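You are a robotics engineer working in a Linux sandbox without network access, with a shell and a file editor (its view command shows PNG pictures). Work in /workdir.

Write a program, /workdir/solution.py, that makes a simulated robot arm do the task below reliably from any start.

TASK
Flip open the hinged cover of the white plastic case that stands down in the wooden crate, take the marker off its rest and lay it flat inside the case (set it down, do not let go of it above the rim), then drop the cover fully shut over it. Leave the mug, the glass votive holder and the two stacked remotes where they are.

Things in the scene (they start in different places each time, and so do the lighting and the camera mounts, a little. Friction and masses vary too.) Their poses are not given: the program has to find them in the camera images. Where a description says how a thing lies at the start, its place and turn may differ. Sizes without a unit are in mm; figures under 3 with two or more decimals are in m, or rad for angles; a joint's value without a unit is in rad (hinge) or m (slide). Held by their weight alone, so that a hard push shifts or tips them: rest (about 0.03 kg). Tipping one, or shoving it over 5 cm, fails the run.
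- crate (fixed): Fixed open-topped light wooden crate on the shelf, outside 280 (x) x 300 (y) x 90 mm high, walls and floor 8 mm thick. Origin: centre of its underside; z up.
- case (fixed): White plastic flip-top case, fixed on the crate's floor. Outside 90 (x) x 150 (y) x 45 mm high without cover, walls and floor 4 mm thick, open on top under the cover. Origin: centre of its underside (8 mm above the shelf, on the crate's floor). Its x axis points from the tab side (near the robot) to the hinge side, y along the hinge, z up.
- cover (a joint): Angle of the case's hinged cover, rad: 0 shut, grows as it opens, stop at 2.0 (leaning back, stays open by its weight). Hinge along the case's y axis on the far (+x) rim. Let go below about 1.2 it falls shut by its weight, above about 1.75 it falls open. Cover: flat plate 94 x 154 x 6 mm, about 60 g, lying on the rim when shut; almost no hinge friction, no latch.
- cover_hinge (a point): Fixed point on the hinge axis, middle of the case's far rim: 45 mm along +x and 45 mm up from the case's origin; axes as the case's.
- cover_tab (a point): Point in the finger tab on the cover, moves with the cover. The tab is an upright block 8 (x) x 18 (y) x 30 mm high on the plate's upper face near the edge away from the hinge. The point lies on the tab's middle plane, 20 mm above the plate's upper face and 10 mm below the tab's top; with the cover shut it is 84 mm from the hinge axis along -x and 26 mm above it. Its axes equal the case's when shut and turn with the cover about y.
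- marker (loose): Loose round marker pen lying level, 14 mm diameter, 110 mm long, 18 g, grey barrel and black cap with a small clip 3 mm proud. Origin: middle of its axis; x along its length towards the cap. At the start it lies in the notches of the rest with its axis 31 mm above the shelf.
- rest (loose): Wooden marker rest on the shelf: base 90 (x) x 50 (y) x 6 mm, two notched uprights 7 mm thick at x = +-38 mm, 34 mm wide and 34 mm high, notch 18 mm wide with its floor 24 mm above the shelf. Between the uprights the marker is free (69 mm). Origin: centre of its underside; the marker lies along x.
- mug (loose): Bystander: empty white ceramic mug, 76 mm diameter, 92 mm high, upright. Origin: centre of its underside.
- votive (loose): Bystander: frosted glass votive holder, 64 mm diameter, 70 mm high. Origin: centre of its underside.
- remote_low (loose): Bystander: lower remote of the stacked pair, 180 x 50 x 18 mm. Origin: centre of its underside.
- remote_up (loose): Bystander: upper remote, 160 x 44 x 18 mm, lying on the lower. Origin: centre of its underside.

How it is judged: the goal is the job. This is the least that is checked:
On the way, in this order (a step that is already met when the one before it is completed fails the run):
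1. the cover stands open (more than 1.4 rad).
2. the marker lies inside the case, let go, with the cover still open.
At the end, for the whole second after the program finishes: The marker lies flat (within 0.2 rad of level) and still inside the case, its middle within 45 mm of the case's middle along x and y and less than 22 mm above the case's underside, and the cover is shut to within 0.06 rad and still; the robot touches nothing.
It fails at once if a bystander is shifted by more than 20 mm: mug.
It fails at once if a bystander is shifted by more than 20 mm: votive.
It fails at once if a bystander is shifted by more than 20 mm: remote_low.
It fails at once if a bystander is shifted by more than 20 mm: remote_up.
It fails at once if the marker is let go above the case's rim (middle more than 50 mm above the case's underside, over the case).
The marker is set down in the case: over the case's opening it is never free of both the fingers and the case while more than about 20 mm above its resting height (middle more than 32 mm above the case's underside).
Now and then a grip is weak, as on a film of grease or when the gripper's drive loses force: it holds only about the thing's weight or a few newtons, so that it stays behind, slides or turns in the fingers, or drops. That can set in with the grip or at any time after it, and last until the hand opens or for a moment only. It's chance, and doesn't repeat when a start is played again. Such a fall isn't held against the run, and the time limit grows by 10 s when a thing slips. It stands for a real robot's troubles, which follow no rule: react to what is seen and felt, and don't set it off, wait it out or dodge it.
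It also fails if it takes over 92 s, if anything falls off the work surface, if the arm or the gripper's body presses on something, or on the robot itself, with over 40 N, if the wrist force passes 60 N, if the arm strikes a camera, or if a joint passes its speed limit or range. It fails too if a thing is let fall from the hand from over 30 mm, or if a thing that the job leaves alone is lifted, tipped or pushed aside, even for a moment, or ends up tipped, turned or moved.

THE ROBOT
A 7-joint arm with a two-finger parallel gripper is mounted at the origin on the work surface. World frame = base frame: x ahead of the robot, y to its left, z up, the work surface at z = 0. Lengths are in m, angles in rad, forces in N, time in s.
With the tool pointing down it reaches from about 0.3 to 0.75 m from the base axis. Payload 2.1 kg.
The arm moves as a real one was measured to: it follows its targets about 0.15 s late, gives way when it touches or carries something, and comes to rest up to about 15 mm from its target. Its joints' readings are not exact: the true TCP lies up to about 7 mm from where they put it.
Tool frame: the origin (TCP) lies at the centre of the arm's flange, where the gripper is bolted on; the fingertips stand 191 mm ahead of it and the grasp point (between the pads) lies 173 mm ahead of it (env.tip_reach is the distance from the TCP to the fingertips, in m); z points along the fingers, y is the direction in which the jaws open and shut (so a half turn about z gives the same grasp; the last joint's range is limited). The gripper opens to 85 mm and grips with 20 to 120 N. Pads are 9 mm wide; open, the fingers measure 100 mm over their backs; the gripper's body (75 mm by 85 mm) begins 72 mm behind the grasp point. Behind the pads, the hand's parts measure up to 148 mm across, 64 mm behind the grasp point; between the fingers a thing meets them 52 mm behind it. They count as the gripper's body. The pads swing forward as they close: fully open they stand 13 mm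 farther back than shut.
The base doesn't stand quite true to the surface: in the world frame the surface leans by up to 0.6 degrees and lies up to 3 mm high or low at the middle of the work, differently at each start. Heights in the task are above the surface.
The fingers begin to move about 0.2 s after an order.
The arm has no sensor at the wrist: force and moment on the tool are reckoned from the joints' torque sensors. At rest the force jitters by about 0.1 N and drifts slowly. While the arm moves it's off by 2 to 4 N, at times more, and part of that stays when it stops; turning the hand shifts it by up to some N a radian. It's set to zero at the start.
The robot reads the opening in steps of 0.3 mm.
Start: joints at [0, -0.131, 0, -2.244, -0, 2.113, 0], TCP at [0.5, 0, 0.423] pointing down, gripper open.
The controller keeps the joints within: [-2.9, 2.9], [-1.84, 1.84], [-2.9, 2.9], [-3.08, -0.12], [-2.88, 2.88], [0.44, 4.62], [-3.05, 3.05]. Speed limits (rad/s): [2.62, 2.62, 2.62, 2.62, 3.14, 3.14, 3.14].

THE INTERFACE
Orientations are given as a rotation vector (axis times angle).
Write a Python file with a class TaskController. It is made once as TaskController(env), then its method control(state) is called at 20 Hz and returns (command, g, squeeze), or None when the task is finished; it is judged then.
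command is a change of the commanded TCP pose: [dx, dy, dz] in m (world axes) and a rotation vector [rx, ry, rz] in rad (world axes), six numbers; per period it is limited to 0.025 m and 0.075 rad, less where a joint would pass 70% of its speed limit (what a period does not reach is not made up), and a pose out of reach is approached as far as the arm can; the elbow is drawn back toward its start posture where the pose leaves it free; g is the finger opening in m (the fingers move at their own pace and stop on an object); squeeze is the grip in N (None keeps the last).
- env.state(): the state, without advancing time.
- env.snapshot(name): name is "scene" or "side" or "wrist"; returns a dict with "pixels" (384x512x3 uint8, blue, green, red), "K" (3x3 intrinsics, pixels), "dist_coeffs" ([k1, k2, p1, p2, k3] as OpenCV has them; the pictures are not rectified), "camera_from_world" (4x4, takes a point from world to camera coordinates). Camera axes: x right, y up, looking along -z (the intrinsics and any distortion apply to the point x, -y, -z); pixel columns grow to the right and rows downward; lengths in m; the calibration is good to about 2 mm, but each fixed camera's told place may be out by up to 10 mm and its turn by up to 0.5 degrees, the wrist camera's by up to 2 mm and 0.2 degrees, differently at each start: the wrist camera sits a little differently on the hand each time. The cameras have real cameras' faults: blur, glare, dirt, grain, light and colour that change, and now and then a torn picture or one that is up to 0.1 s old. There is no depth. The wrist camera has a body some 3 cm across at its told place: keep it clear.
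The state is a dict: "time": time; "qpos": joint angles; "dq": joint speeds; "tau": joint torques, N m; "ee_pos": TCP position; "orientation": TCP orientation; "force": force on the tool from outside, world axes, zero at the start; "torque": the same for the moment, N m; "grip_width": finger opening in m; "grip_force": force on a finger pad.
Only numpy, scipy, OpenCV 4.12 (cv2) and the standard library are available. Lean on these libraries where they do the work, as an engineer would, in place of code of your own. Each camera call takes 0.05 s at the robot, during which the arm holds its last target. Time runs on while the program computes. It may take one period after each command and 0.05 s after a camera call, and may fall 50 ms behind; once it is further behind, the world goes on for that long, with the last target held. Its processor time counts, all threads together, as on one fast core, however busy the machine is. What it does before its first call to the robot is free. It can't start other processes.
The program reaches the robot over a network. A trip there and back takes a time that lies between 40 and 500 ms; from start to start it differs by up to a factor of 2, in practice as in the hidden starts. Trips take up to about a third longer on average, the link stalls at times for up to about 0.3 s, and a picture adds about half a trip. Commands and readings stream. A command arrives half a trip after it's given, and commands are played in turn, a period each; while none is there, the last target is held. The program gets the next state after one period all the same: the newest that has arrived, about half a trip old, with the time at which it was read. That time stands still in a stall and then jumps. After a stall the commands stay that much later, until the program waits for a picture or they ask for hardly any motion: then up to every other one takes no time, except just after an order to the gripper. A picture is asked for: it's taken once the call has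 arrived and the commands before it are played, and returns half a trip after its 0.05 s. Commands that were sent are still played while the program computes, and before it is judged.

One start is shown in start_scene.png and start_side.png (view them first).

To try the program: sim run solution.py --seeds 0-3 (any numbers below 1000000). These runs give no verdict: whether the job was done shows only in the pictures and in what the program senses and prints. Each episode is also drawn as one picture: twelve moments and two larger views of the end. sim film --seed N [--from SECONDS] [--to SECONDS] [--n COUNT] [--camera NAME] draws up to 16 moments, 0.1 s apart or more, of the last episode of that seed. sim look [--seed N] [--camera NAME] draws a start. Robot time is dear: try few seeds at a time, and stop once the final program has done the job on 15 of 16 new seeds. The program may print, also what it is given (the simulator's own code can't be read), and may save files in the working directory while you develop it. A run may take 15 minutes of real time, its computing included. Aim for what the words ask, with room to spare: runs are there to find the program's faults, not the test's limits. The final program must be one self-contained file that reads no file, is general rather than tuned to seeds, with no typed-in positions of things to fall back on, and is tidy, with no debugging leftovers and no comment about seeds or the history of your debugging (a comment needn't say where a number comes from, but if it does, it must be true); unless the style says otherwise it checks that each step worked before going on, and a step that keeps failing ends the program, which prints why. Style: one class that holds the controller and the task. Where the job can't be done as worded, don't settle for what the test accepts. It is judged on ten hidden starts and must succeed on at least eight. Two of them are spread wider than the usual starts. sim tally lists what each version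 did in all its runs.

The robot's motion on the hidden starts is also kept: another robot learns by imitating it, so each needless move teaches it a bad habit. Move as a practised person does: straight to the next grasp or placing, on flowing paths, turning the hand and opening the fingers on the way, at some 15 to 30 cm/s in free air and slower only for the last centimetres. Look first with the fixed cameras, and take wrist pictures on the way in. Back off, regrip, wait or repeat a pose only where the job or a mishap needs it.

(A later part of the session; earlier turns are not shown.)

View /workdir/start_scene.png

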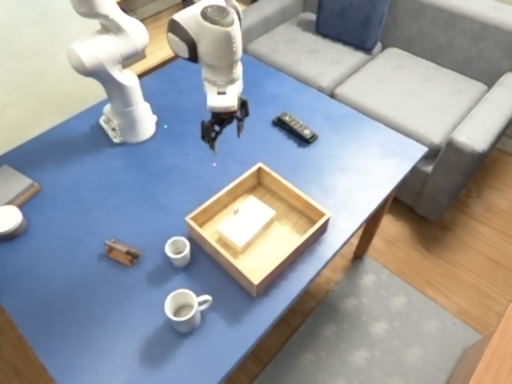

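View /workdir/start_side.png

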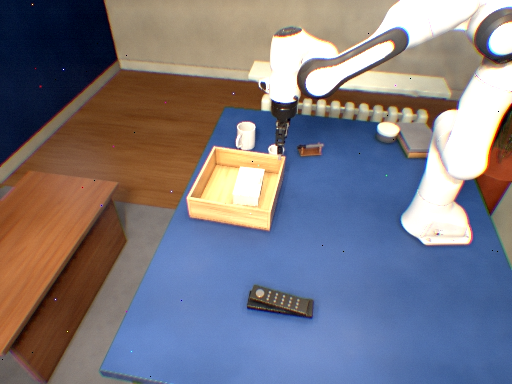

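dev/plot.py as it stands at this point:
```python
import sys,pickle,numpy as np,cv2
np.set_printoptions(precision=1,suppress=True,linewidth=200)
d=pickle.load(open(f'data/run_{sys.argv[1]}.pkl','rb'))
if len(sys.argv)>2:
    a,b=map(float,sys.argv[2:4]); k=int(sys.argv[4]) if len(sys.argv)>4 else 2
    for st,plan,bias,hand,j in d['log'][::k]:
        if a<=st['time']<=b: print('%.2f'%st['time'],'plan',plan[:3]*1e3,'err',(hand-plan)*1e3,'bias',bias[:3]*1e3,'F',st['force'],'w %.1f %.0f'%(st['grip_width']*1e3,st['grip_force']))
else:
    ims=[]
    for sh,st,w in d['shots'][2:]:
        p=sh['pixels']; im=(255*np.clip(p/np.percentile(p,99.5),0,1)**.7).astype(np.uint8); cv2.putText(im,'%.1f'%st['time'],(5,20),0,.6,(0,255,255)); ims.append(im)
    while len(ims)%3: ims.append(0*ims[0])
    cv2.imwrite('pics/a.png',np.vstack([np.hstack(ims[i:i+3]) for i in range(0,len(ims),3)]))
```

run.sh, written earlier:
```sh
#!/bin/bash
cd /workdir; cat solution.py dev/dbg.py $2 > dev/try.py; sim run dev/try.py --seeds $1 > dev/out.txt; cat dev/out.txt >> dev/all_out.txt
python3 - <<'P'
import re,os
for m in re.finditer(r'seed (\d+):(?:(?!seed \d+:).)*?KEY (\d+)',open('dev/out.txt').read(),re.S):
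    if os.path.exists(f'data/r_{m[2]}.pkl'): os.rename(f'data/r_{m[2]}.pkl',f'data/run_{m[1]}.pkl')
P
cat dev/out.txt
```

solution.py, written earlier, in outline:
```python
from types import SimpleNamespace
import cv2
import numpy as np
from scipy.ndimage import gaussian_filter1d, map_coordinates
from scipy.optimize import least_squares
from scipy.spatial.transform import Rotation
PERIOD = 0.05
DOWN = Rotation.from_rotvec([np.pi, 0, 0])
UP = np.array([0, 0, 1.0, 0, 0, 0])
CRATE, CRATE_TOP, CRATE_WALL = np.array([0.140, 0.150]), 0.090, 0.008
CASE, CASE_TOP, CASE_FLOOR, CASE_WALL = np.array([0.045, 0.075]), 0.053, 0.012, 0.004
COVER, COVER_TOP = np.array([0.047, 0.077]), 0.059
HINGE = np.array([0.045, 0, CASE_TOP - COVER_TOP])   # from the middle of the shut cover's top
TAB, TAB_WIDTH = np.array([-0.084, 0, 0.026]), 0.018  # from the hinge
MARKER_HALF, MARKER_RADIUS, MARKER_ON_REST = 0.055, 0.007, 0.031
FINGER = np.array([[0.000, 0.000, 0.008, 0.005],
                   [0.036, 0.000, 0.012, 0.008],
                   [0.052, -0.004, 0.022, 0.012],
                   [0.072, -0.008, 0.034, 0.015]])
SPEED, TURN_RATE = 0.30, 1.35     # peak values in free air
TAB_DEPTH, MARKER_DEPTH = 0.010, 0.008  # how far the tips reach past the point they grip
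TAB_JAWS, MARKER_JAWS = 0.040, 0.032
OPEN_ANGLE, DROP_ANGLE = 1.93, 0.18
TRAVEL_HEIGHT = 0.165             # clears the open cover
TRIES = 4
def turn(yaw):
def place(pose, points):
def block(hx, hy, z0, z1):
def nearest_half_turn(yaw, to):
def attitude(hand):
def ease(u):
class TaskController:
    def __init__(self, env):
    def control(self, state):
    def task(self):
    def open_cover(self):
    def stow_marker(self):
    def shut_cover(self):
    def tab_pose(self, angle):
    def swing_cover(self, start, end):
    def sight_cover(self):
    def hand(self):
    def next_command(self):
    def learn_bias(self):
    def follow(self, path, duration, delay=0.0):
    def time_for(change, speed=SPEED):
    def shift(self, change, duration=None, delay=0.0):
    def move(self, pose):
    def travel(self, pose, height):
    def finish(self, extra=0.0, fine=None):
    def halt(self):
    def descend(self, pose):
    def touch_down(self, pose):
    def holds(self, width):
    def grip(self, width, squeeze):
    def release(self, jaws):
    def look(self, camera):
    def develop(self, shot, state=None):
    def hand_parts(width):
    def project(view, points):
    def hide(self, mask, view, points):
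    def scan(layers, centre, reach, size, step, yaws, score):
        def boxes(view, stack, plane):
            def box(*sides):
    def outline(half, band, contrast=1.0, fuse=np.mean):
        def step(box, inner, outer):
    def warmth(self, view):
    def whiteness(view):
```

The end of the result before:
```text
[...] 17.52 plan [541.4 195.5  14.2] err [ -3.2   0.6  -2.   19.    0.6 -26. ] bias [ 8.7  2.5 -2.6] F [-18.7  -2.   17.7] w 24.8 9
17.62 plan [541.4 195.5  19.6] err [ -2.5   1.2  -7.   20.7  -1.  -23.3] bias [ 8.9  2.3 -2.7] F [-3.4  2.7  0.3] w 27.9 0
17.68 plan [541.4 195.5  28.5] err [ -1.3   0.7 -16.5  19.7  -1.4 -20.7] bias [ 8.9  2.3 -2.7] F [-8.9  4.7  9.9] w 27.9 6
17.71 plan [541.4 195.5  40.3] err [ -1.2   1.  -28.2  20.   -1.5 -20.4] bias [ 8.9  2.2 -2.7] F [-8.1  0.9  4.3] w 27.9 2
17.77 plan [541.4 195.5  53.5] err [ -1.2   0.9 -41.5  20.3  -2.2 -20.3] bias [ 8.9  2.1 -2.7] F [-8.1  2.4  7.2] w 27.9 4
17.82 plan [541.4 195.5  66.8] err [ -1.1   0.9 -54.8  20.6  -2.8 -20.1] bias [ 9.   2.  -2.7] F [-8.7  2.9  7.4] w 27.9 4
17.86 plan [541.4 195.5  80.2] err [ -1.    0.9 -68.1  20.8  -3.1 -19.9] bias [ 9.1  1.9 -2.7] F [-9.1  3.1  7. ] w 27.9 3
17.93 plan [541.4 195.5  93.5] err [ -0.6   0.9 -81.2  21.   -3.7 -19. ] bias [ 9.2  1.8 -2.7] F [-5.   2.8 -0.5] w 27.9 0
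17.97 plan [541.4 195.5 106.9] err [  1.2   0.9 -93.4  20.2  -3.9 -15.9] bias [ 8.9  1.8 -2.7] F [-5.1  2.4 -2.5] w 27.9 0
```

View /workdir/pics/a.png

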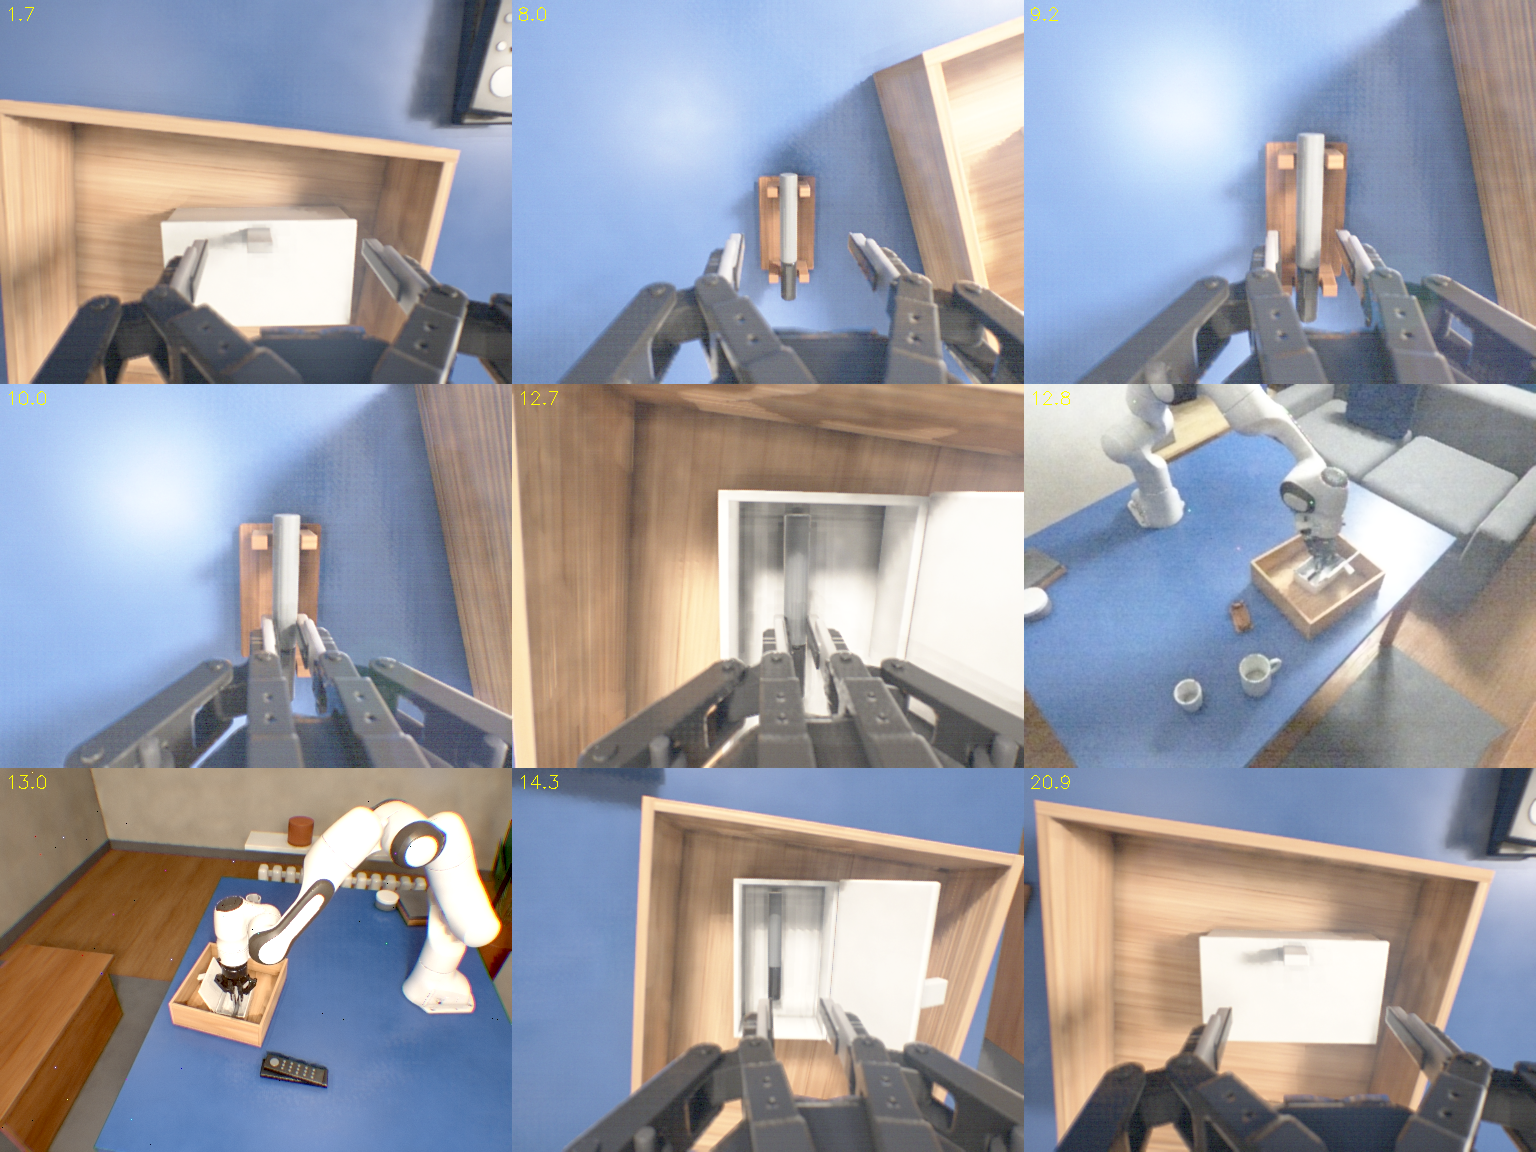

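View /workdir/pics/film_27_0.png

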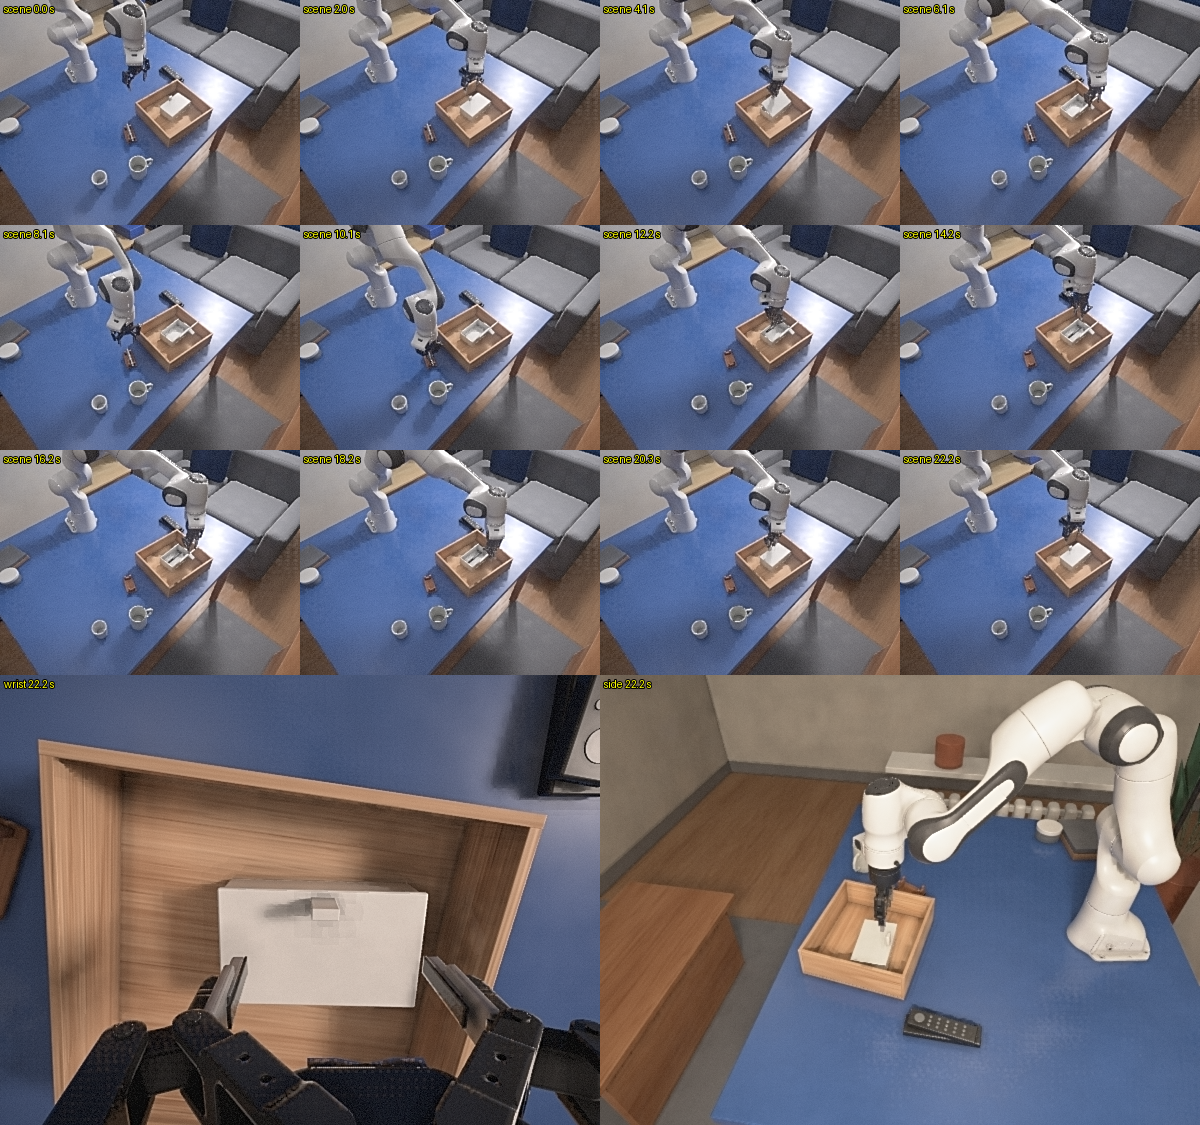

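```bash
cd /workdir; python3 dev/plot.py 0 11.7 13.9 1; sim film --seed 1 --from 16.3 --to 17.6 --n 4 --camera side; cat > dev/z.py <<'E'
import sys,pickle,numpy as np,cv2
ims=[]
for s in (0,1):
    d=pickle.load(open(f'data/run_{s}.pkl','rb'))
    row=[]
    for i in (4,5,6):
        p=d['shots'][i][0]['pixels']; im=(255*np.clip(p/np.percentile(p,99.5),0,1)**.7).astype(np.uint8)
        row.append(cv2.resize(im[100:340,190:400],None,fx=2.5,fy=2.5,interpolation=cv2.INTER_CUBIC))
    ims.append(np.hstack(row))
cv2.imwrite('pics/a.png',np.vstack(ims))
E
python3 dev/z.py
```

View /workdir/pics/a.png

```text
11.72 plan [609.6 173.   95.3] err [-18.4 -31.3  30.6 227.7  14.4  28.5] bias [-6.9  1.4 -0.8] F [ 3.1 -3.6 -0.7] w 11.0 34
11.78 plan [609.7 173.3  85.5] err [-16.2 -17.6  39.  174.5  16.1  26.7] bias [-6.9  1.4 -0.8] F [ 4.7 -3.1 -0.7] w 11.0 34
11.84 plan [609.7 173.3  74.7] err [-14.4  -6.5  46.6 128.3  17.4  24.4] bias [-6.8  1.4 -0.8] F [ 2.8 -4.6  0.2] w 11.0 34
11.88 plan [609.7 173.3  65.4] err [-14.   -0.8  52.  101.1  17.6  20.2] bias [-6.6  1.4 -0.8] F [ 3.9 -4.   1.8] w 11.0 34
11.94 plan [609.7 173.3  57. ] err [-14.8   3.9  52.5  71.6  16.4  10.1] bias [-5.8  1.4 -0.8] F [ 3.2 -2.7  0.2] w 11.0 34
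11.99 plan [609.7 173.3  48.7] err [-16.3   5.1  52.7  53.6  14.2  -1.4] bias [-3.8  1.4 -0.8] F [ 2.9 -3.1 -0.6] w 11.0 34
12.03 plan [609.7 173.3  40.3] err [-17.5   4.6  53.5  43.   11.9 -10.6] bias [-1.2  1.3 -0.8] F [ 2.8 -3.  -0.8] w 11.0 34
12.08 plan [609.7 173.3  32.3] err [-18.1   3.1  51.8  34.4   9.5 -17.6] bias [ 1.1  1.1 -0.8] F [ 2.3 -3.   1.8] w 11.0 34
12.14 plan [609.7 173.3  26.4] err [-18.    1.1  45.7  28.1   7.2 -22. ] bias [ 2.4  0.9 -0.8] F [ 2.9 -5.  -1. ] w 11.0 34
12.19 plan [609.7 173.3  23.9] err [-17.5  -0.2  38.1  25.    6.  -23.6] bias [ 2.8  1.1 -0.8] F [ 3.1 -4.3 -1.8] w 11.0 34
12.24 plan [609.7 173.3  23.3] err [-16.7  -0.8  29.1  23.1   5.4 -24.1] bias [ 2.9  1.3 -0.8] F [ 1.3 -3.5  0.7] w 11.0 34
12.28 plan [609.7 173.3  22.8] err [-15.6  -0.8  22.4  22.    5.3 -23.9] bias [ 2.9  1.5 -0.8] F [ 1.1 -4.4 -0.5] w 11.0 34
12.34 plan [609.7 173.3  22. ] err [-13.4  -0.6  13.9  21.    5.3 -23.1] bias [ 3.   1.5 -0.8] F [ 1.3 -3.4  0.8] w 11.0 34
12.39 plan [609.7 173.3  20.9] err [-11.3  -0.4   7.9  20.4   5.3 -22.5] bias [ 3.1  1.5 -0.8] F [ 0.8 -4.8 -1.8] w 11.0 34
12.43 plan [609.7 173.3  19.6] err [-10.   -0.3   5.2  20.    5.2 -22.3] bias [ 3.3  1.5 -0.8] F [ 2.5 -4.7 -2. ] w 11.0 34
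12.48 plan [609.7 173.3  19.6] err [ -3.6   1.1   1.6  19.4   6.6 -16.4] bias [ 3.3  1.5 -0.8] F [ 2.6 -4.9  3.9] w 11.0 34
13.03 plan [609.7 173.3  19.6] err [ -3.6   1.1   1.6  19.4   6.6 -16.4] bias [ 3.3  1.5 -0.8] F [ 3.7 -3.3  1. ] w 11.0 34
13.07 plan [609.7 173.3  19.6] err [ -3.6   1.1   1.6  19.4   6.6 -16.4] bias [ 3.3  1.5 -0.8] F [ 3.8 -3.1  0.9] w 11.0 34
13.13 plan [609.7 173.3  19.6] err [ -3.6   1.1   1.6  19.4   6.6 -16.4] bias [ 3.3  1.5 -0.8] F [ 3.6 -3.1  1.2] w 11.0 34
13.18 plan [609.7 173.3  19.6] err [ -3.6   1.1   1.6  19.4   6.6 -16.4] bias [ 3.3  1.5 -0.8] F [ 3.7 -3.   1. ] w 11.0 34
13.22 plan [609.7 173.3  19.6] err [ -3.6   1.1   1.6  19.4   6.6 -16.4] bias [ 3.3  1.5 -0.8] F [ 3.6 -3.3  1.1] w 11.0 34
13.28 plan [609.7 173.3  19.6] err [ -3.7   1.1   1.6  19.4   6.6 -16.4] bias [ 3.3  1.5 -0.8] F [ 3.5 -3.6 -0.4] w 14.4 0
13.33 plan [609.7 173.3  20. ] err [ -3.9   1.1   0.8  19.4   6.4 -17.1] bias [ 4.   1.3 -1. ] F [ 2.  -3.4 -0.1] w 21.7 0
13.38 plan [609.7 173.3  22.2] err [ -4.2   1.   -2.1  19.4   6.2 -18.1] bias [ 4.7  1.1 -1.1] F [ 2.4 -3.2 -0.4] w 27.6 0
13.43 plan [609.7 173.3  27.6] err [ -4.4   0.9  -8.   19.4   6.  -18.9] bias [ 5.3  1.  -1. ] F [ 1.4 -2.5 -0.2] w 27.9 0
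13.47 plan [609.7 173.3  36.6] err [ -4.7   0.8 -17.5  19.4   5.8 -19.6] bias [ 5.8  1.  -0.9] F [ 0.9 -2.7 -0.2] w 27.9 0
13.53 plan [609.7 173.3  48.4] err [ -4.7   0.8 -29.5  19.4   5.7 -20. ] bias [ 6.3  0.9 -0.7] F [ 0.8 -2.3 -0. ] w 27.9 0
13.58 plan [609.7 173.3  61.3] err [ -4.4   0.9 -42.2  19.4   5.8 -19.4] bias [ 6.6  0.8 -0.7] F [ 1.3 -3.4 -0.4] w 27.9 0
13.62 plan [609.7 173.3  74.3] err [ -3.4   1.1 -54.5  19.4   6.3 -17.7] bias [ 6.7  0.7 -0.7] F [ 1.6 -5.2 -1.9] w 27.9 0
13.68 plan [609.7 173.3  87.3] err [ -0.7   1.8 -65.4  19.3   7.6 -12.5] bias [ 6.5  0.4 -0.7] F [ 0.8 -4.7 -2.2] w 27.9 0
13.73 plan [609.7 173.3 100.3] err [  3.3   2.8 -74.7  19.2   9.7  -4.5] bias [ 5.9 -0.  -0.7] F [ 3.3 -4.4 -3.8] w 27.9 0
13.78 plan [609.7 173.3 113.3] err [  8.    4.  -81.4  19.1  12.3   5.7] bias [ 4.6 -0.6 -0.7] F [ 2.2 -3.3 -3.1] w 27.9 0
13.82 plan [609.7 173.3 126.3] err [ 11.3   4.8 -86.8  19.1  13.9  11.8] bias [ 2.7 -1.3 -0.7] F [ 1.4 -3.9 -4.8] w 27.9 0
13.88 plan [609.7 173.3 139.1] err [ 14.3   5.5 -87.8  19.2  15.   16.2] bias [ 0.6 -2.  -0.7] F [ 2.2 -1.2 -2.9] w 27.9 0
picture: /workdir/pics/part_0_1.png
```

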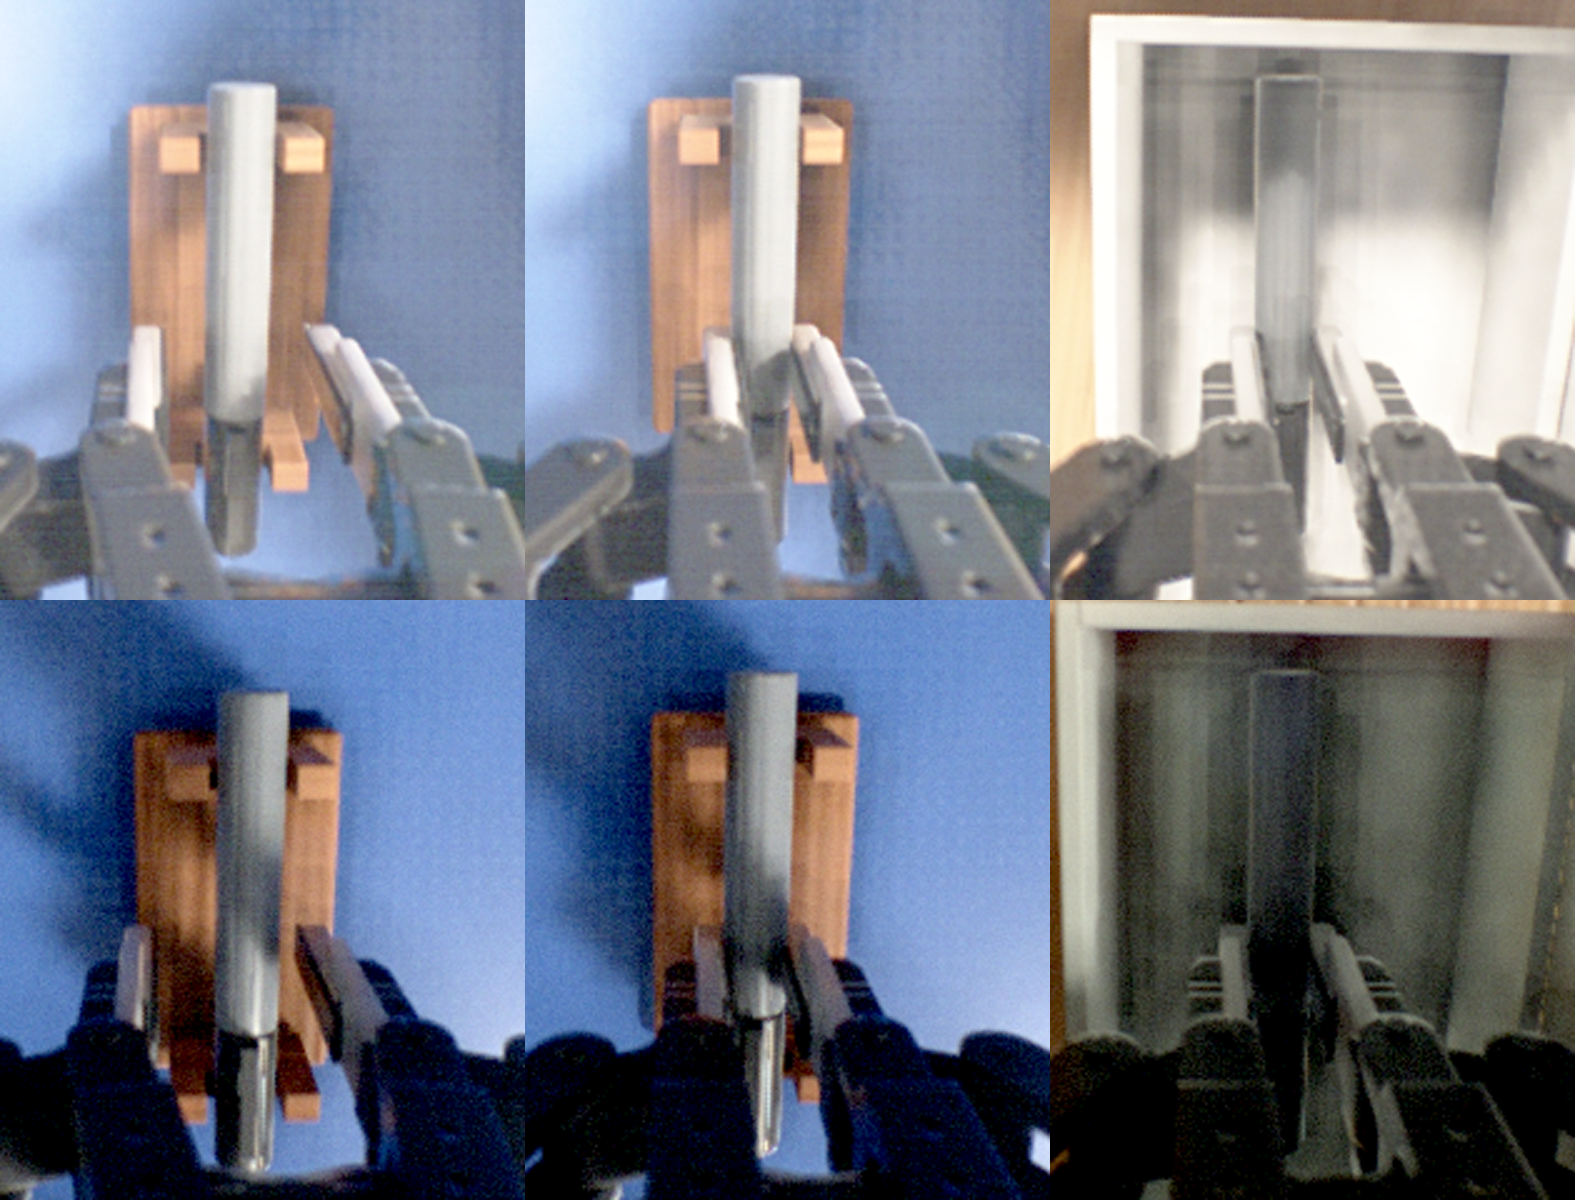

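```bash
cd /workdir; cat > dev/probe3.py <<'E'

def _task(s):
    s.survey()
    for z in (0.22,0.17,0.125):
        s.move(np.r_[place(s.case,[-0.02,0,0])[:2],z,s.case[3],0,0])
        yield from s.finish(0.5)
        yield from s.sight_cover()
    s.jaws=0.0
    p=np.r_[place(s.case,[0.0,0,0]),s.case[3],0,0]
    s.move(p+0.016*UP); yield from s.finish(0.6)
    s.free=False
    s.shift(-0.028*UP,2.5); f0=s.state['force'][2]
    for i in range(55):
        yield
        if i%2==0: print('%.1f %.1f %.1f'%((s.plan[2]-p[2])*1e3,(s.hand()[2]-p[2])*1e3,s.state['force'][2]-f0),end=' | ')
        if s.state['force'][2]-f0>14: break
    s.halt(); s.look('wrist'); s.shift(0.03*UP); yield from s.finish()
TaskController.task=_task
E
cp data/run_0.pkl data/full_0.pkl; cp data/run_1.pkl data/full_1.pkl
dev/run.sh 2-4 dev/probe3.py
cat > dev/fit.py <<'E'
import sys,pickle,numpy as np,glob
sys.path.insert(0,'.')
from solution import *
np.set_printoptions(precision=4,suppress=True,linewidth=200)
A=[0,0,0,.0825,-.0825,0,.088];D=[.333,0,.316,0,.384,0,0];AL=np.array([0,-1,1,1,-1,1,1])*np.pi/2
def jac(q):
    T=np.eye(4);o=[];z=[]
    for a,d,al,t in zip(A,D,AL,q):
        ca,sa,c,s=np.cos(al),np.sin(al),np.cos(t),np.sin(t)
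        T=T@np.array([[c,-s,0,a],[s*ca,c*ca,-sa,-d*sa],[s*sa,c*sa,ca,d*ca],[0,0,0,1]]);o.append(T[:3,3]);z.append(T[:3,2])
    tip=T[:3,3]+T[:3,2]*(.107+.1914)
    return np.vstack([np.cross(z,tip-np.array(o)).T,np.array(z).T]),tip
if __name__=='__main__':
  for f in sys.argv[1:]:
    L=pickle.load(open(f,'rb'))['log']
    t=np.array([l[0]['time'] for l in L]);clock=t.copy()
    for i in range(1,len(t)): clock[i]=max(clock[i-1]+.05,t[i])
    cmd=np.array([l[1]+l[2] for l in L]);q=np.array([l[0]['qpos'] for l in L]);dq=np.array([l[0]['dq'] for l in L]);w=np.array([l[0]['grip_width'] for l in L])
    JJ=[jac(x) for x in q]
    H=np.array([np.r_[j[1],(Rotation.from_rotvec(l[0]['orientation'])*DOWN.inv()).as_euler('ZYX')] for j,l in zip(JJ,L)])
    s=np.zeros_like(q)
    for i in range(1,len(t)): s[i]=np.clip(s[i-1]+(q[i]-q[i-1])/.002,-1,1)
    ddq=np.gradient(dq,axis=0)/.05
    gap=np.convolve(np.abs(np.diff(t,prepend=0)-.05)>.04,np.ones(6))[:len(t)]>0
    ok=~gap&~((w>.015)&(w<.019))
    best=None
    for dl in np.arange(0,.3,.01):
        c=np.array([np.interp(t-dl,clock,cmd[:,k]) for k in range(6)]).T
        e=np.c_[(c-H)[:,:3],(attitude(c.T).inv().inv() if 0 else Rotation.from_euler('ZYX',c[:,3:])*Rotation.from_euler('ZYX',H[:,3:]).inv()).as_rotvec()]
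        W=np.array([1,1,1,.3,.3,.3])
        X=np.concatenate([np.hstack([JJ[i][0]*s[i],JJ[i][0]*dq[i],JJ[i][0]*ddq[i],np.eye(6)])*W[:,None] for i in np.where(ok)[0]]);y=(e[ok]*W).ravel()
        p=np.linalg.lstsq(X,y,rcond=None)[0];r=(y-X@p).reshape(-1,6).std(0)
        if best is None or np.linalg.norm(r)<best[0]:best=(np.linalg.norm(r),dl,p,r)
    print(f,best[1],best[3]*1e3,'\n c',best[2][:7],'\n tau',best[2][7:14],'\n acc',best[2][14:21],best[2][21:])
E
python3 dev/fit.py data/full_0.pkl data/full_1.pkl
```

```text
seed 2: ran (10.12 s, 0.07 s of it while the program computed)
  peaks (forces smoothed over 0.04 s; joint_speed as a share of its limit): {'wrist_N': 12.28, 'joint_speed': 0.33}
  printed:
    KEY 42068583
    0.37 survey None 
    2.01 find_cover [ 0.6057  0.1156  0.0555 -0.3361] 
    3.18 find_cover [ 0.604   0.1165  0.0556 -0.3305] 
    4.28 find_cover [ 0.6031  0.1174  0.0556 -0.3303] 
    16.0 17.6 0.6 | 15.9 18.2 0.4 | 15.7 18.5 0.6 | 15.2 18.5 0.5 | 14.4 18.5 0.9 | 13.3 18.5 1.2 | 12.0 18.5 1.1 | 10.4 18.0 1.3 | 8.7 16.9 1.0 | 7.0 15.5 0.3 | 5.4 13.8 0.9 | 3.7 12.1 0.9 | 2.0 10.7 0.8 | 0.3 9.1 -0.2 | -1.4 7.3 0.8 | -3.0 5.5 0.7 | -4.7 4.0 1.8 | -6.4 3.6 6.1 | -8.0 3.5 7.1 | -9.3 3.5 7.8 | -10.4 3.4 9.2 | -11.2 3.4 10.4 | -11.7 3.3 11.3 | -11.9 3.3 11.9 | -12.0 3.3 12.2 | -12.0 3.3 12.6 | -12.0 3.3 12.8 | -12.0 3.3 12.9 | 
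seed 3: ran (9.81 s, 0.06 s of it while the program computed)
  peaks (forces smoothed over 0.04 s; joint_speed as a share of its limit): {'wrist_N': 10.58, 'joint_speed': 0.23}
  printed:
    KEY 41696881
    0.28 survey None 
    1.71 find_cover [ 0.521   0.1     0.0543 -0.1301] 
    2.88 find_cover [ 0.52    0.1009  0.0541 -0.1308] 
    4.00 find_cover [ 0.5188  0.1025  0.0553 -0.1282] 
    16.0 15.8 -0.5 | 15.9 15.8 -0.7 | 15.7 15.8 -0.7 | 15.2 15.8 -0.3 | 14.4 15.8 -0.6 | 13.3 15.8 -0.5 | 12.0 15.8 -0.2 | 10.4 15.8 -0.1 | 8.7 15.7 -0.4 | 7.0 15.1 0.4 | 5.4 13.8 1.9 | 3.7 12.3 3.6 | 2.0 10.3 2.1 | 0.3 8.6 3.4 | -1.4 7.0 3.6 | -3.0 5.3 4.7 | -4.7 3.6 4.2 | -6.4 1.9 2.8 | -8.0 1.2 8.4 | -9.3 1.2 9.2 | -10.4 1.2 9.5 | -11.2 1.1 10.1 | -11.7 1.1 10.8 | -11.9 1.1 11.9 | -12.0 1.0 12.0 | -12.0 1.0 12.7 | -12.0 1.0 12.7 | -12.0 1.0 12.7 | 
seed 4: ran (10.09 s, 0.06 s of it while the program computed)
  peaks (forces smoothed over 0.04 s; joint_speed as a share of its limit): {'wrist_N': 12.48, 'joint_speed': 0.24}
  printed:
    KEY 41374488
    0.36 survey None 
    1.73 find_cover [ 0.6007  0.0025  0.0575 -0.2689] 
    2.96 find_cover [ 0.5995  0.0035  0.0567 -0.2685] 
    4.20 find_cover [ 0.5987  0.0046  0.057  -0.2665] 
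    16.0 17.9 -0.5 | 15.9 18.1 0.1 | 15.7 18.1 -0.3 | 15.2 18.1 -0.5 | 14.4 18.1 -0.5 | 13.3 18.1 -0.5 | 12.0 18.1 -0.2 | 10.4 18.0 -0.5 | 8.7 17.5 -0.7 | 7.0 16.0 1.2 | 5.4 14.4 2.3 | 3.7 12.4 0.6 | 2.0 10.7 2.4 | 0.3 9.4 1.8 | -1.4 7.7 1.5 | -3.0 6.2 1.1 | -4.7 4.8 10.1 | -6.4 4.9 6.1 | -8.0 4.9 6.7 | -9.3 4.8 8.1 | -10.4 4.7 9.5 | -11.2 4.7 10.4 | -11.7 4.7 11.4 | -11.9 4.6 11.9 | -12.0 4.6 12.4 | -12.0 4.6 12.4 | -12.0 4.6 12.5 | -12.0 4.6 12.4 | 
seed 2 drawn, picture: /workdir/pics/film_30_2.png
seed 3 drawn, picture: /workdir/pics/film_30_3.png
seed 4 drawn, picture: /workdir/pics/film_30_4.png
3 run
data/full_0.pkl 0.29 [3.3631 1.6947 2.4208 2.285  3.563  2.7157] 
 c [-0.0017  0.0006 -0.0007  0.0022  0.0131  0.0062  0.0127] 
 tau [-0.0154  0.0319  0.0033  0.0208  0.0529  0.0811  0.0316] 
 acc [ 0.0023  0.0035 -0.0014  0.0032  0.0026  0.0038 -0.0045] [ 0.0005  0.0009  0.0012  0.0027 -0.0004 -0.0082]
data/full_1.pkl 0.29 [3.6371 2.023  2.6293 2.742  3.7278 2.6063] 
 c [-0.0007  0.0011 -0.0008  0.0008  0.0108  0.0053  0.0116] 
 tau [0.0257 0.0811 0.0454 0.0743 0.0731 0.1254 0.0757] 
 acc [ 0.0037  0.0047  0.0014  0.004   0.0105  0.0044 -0.0011] [ 0.0001  0.0002  0.002   0.0002 -0.0038 -0.0075]
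```

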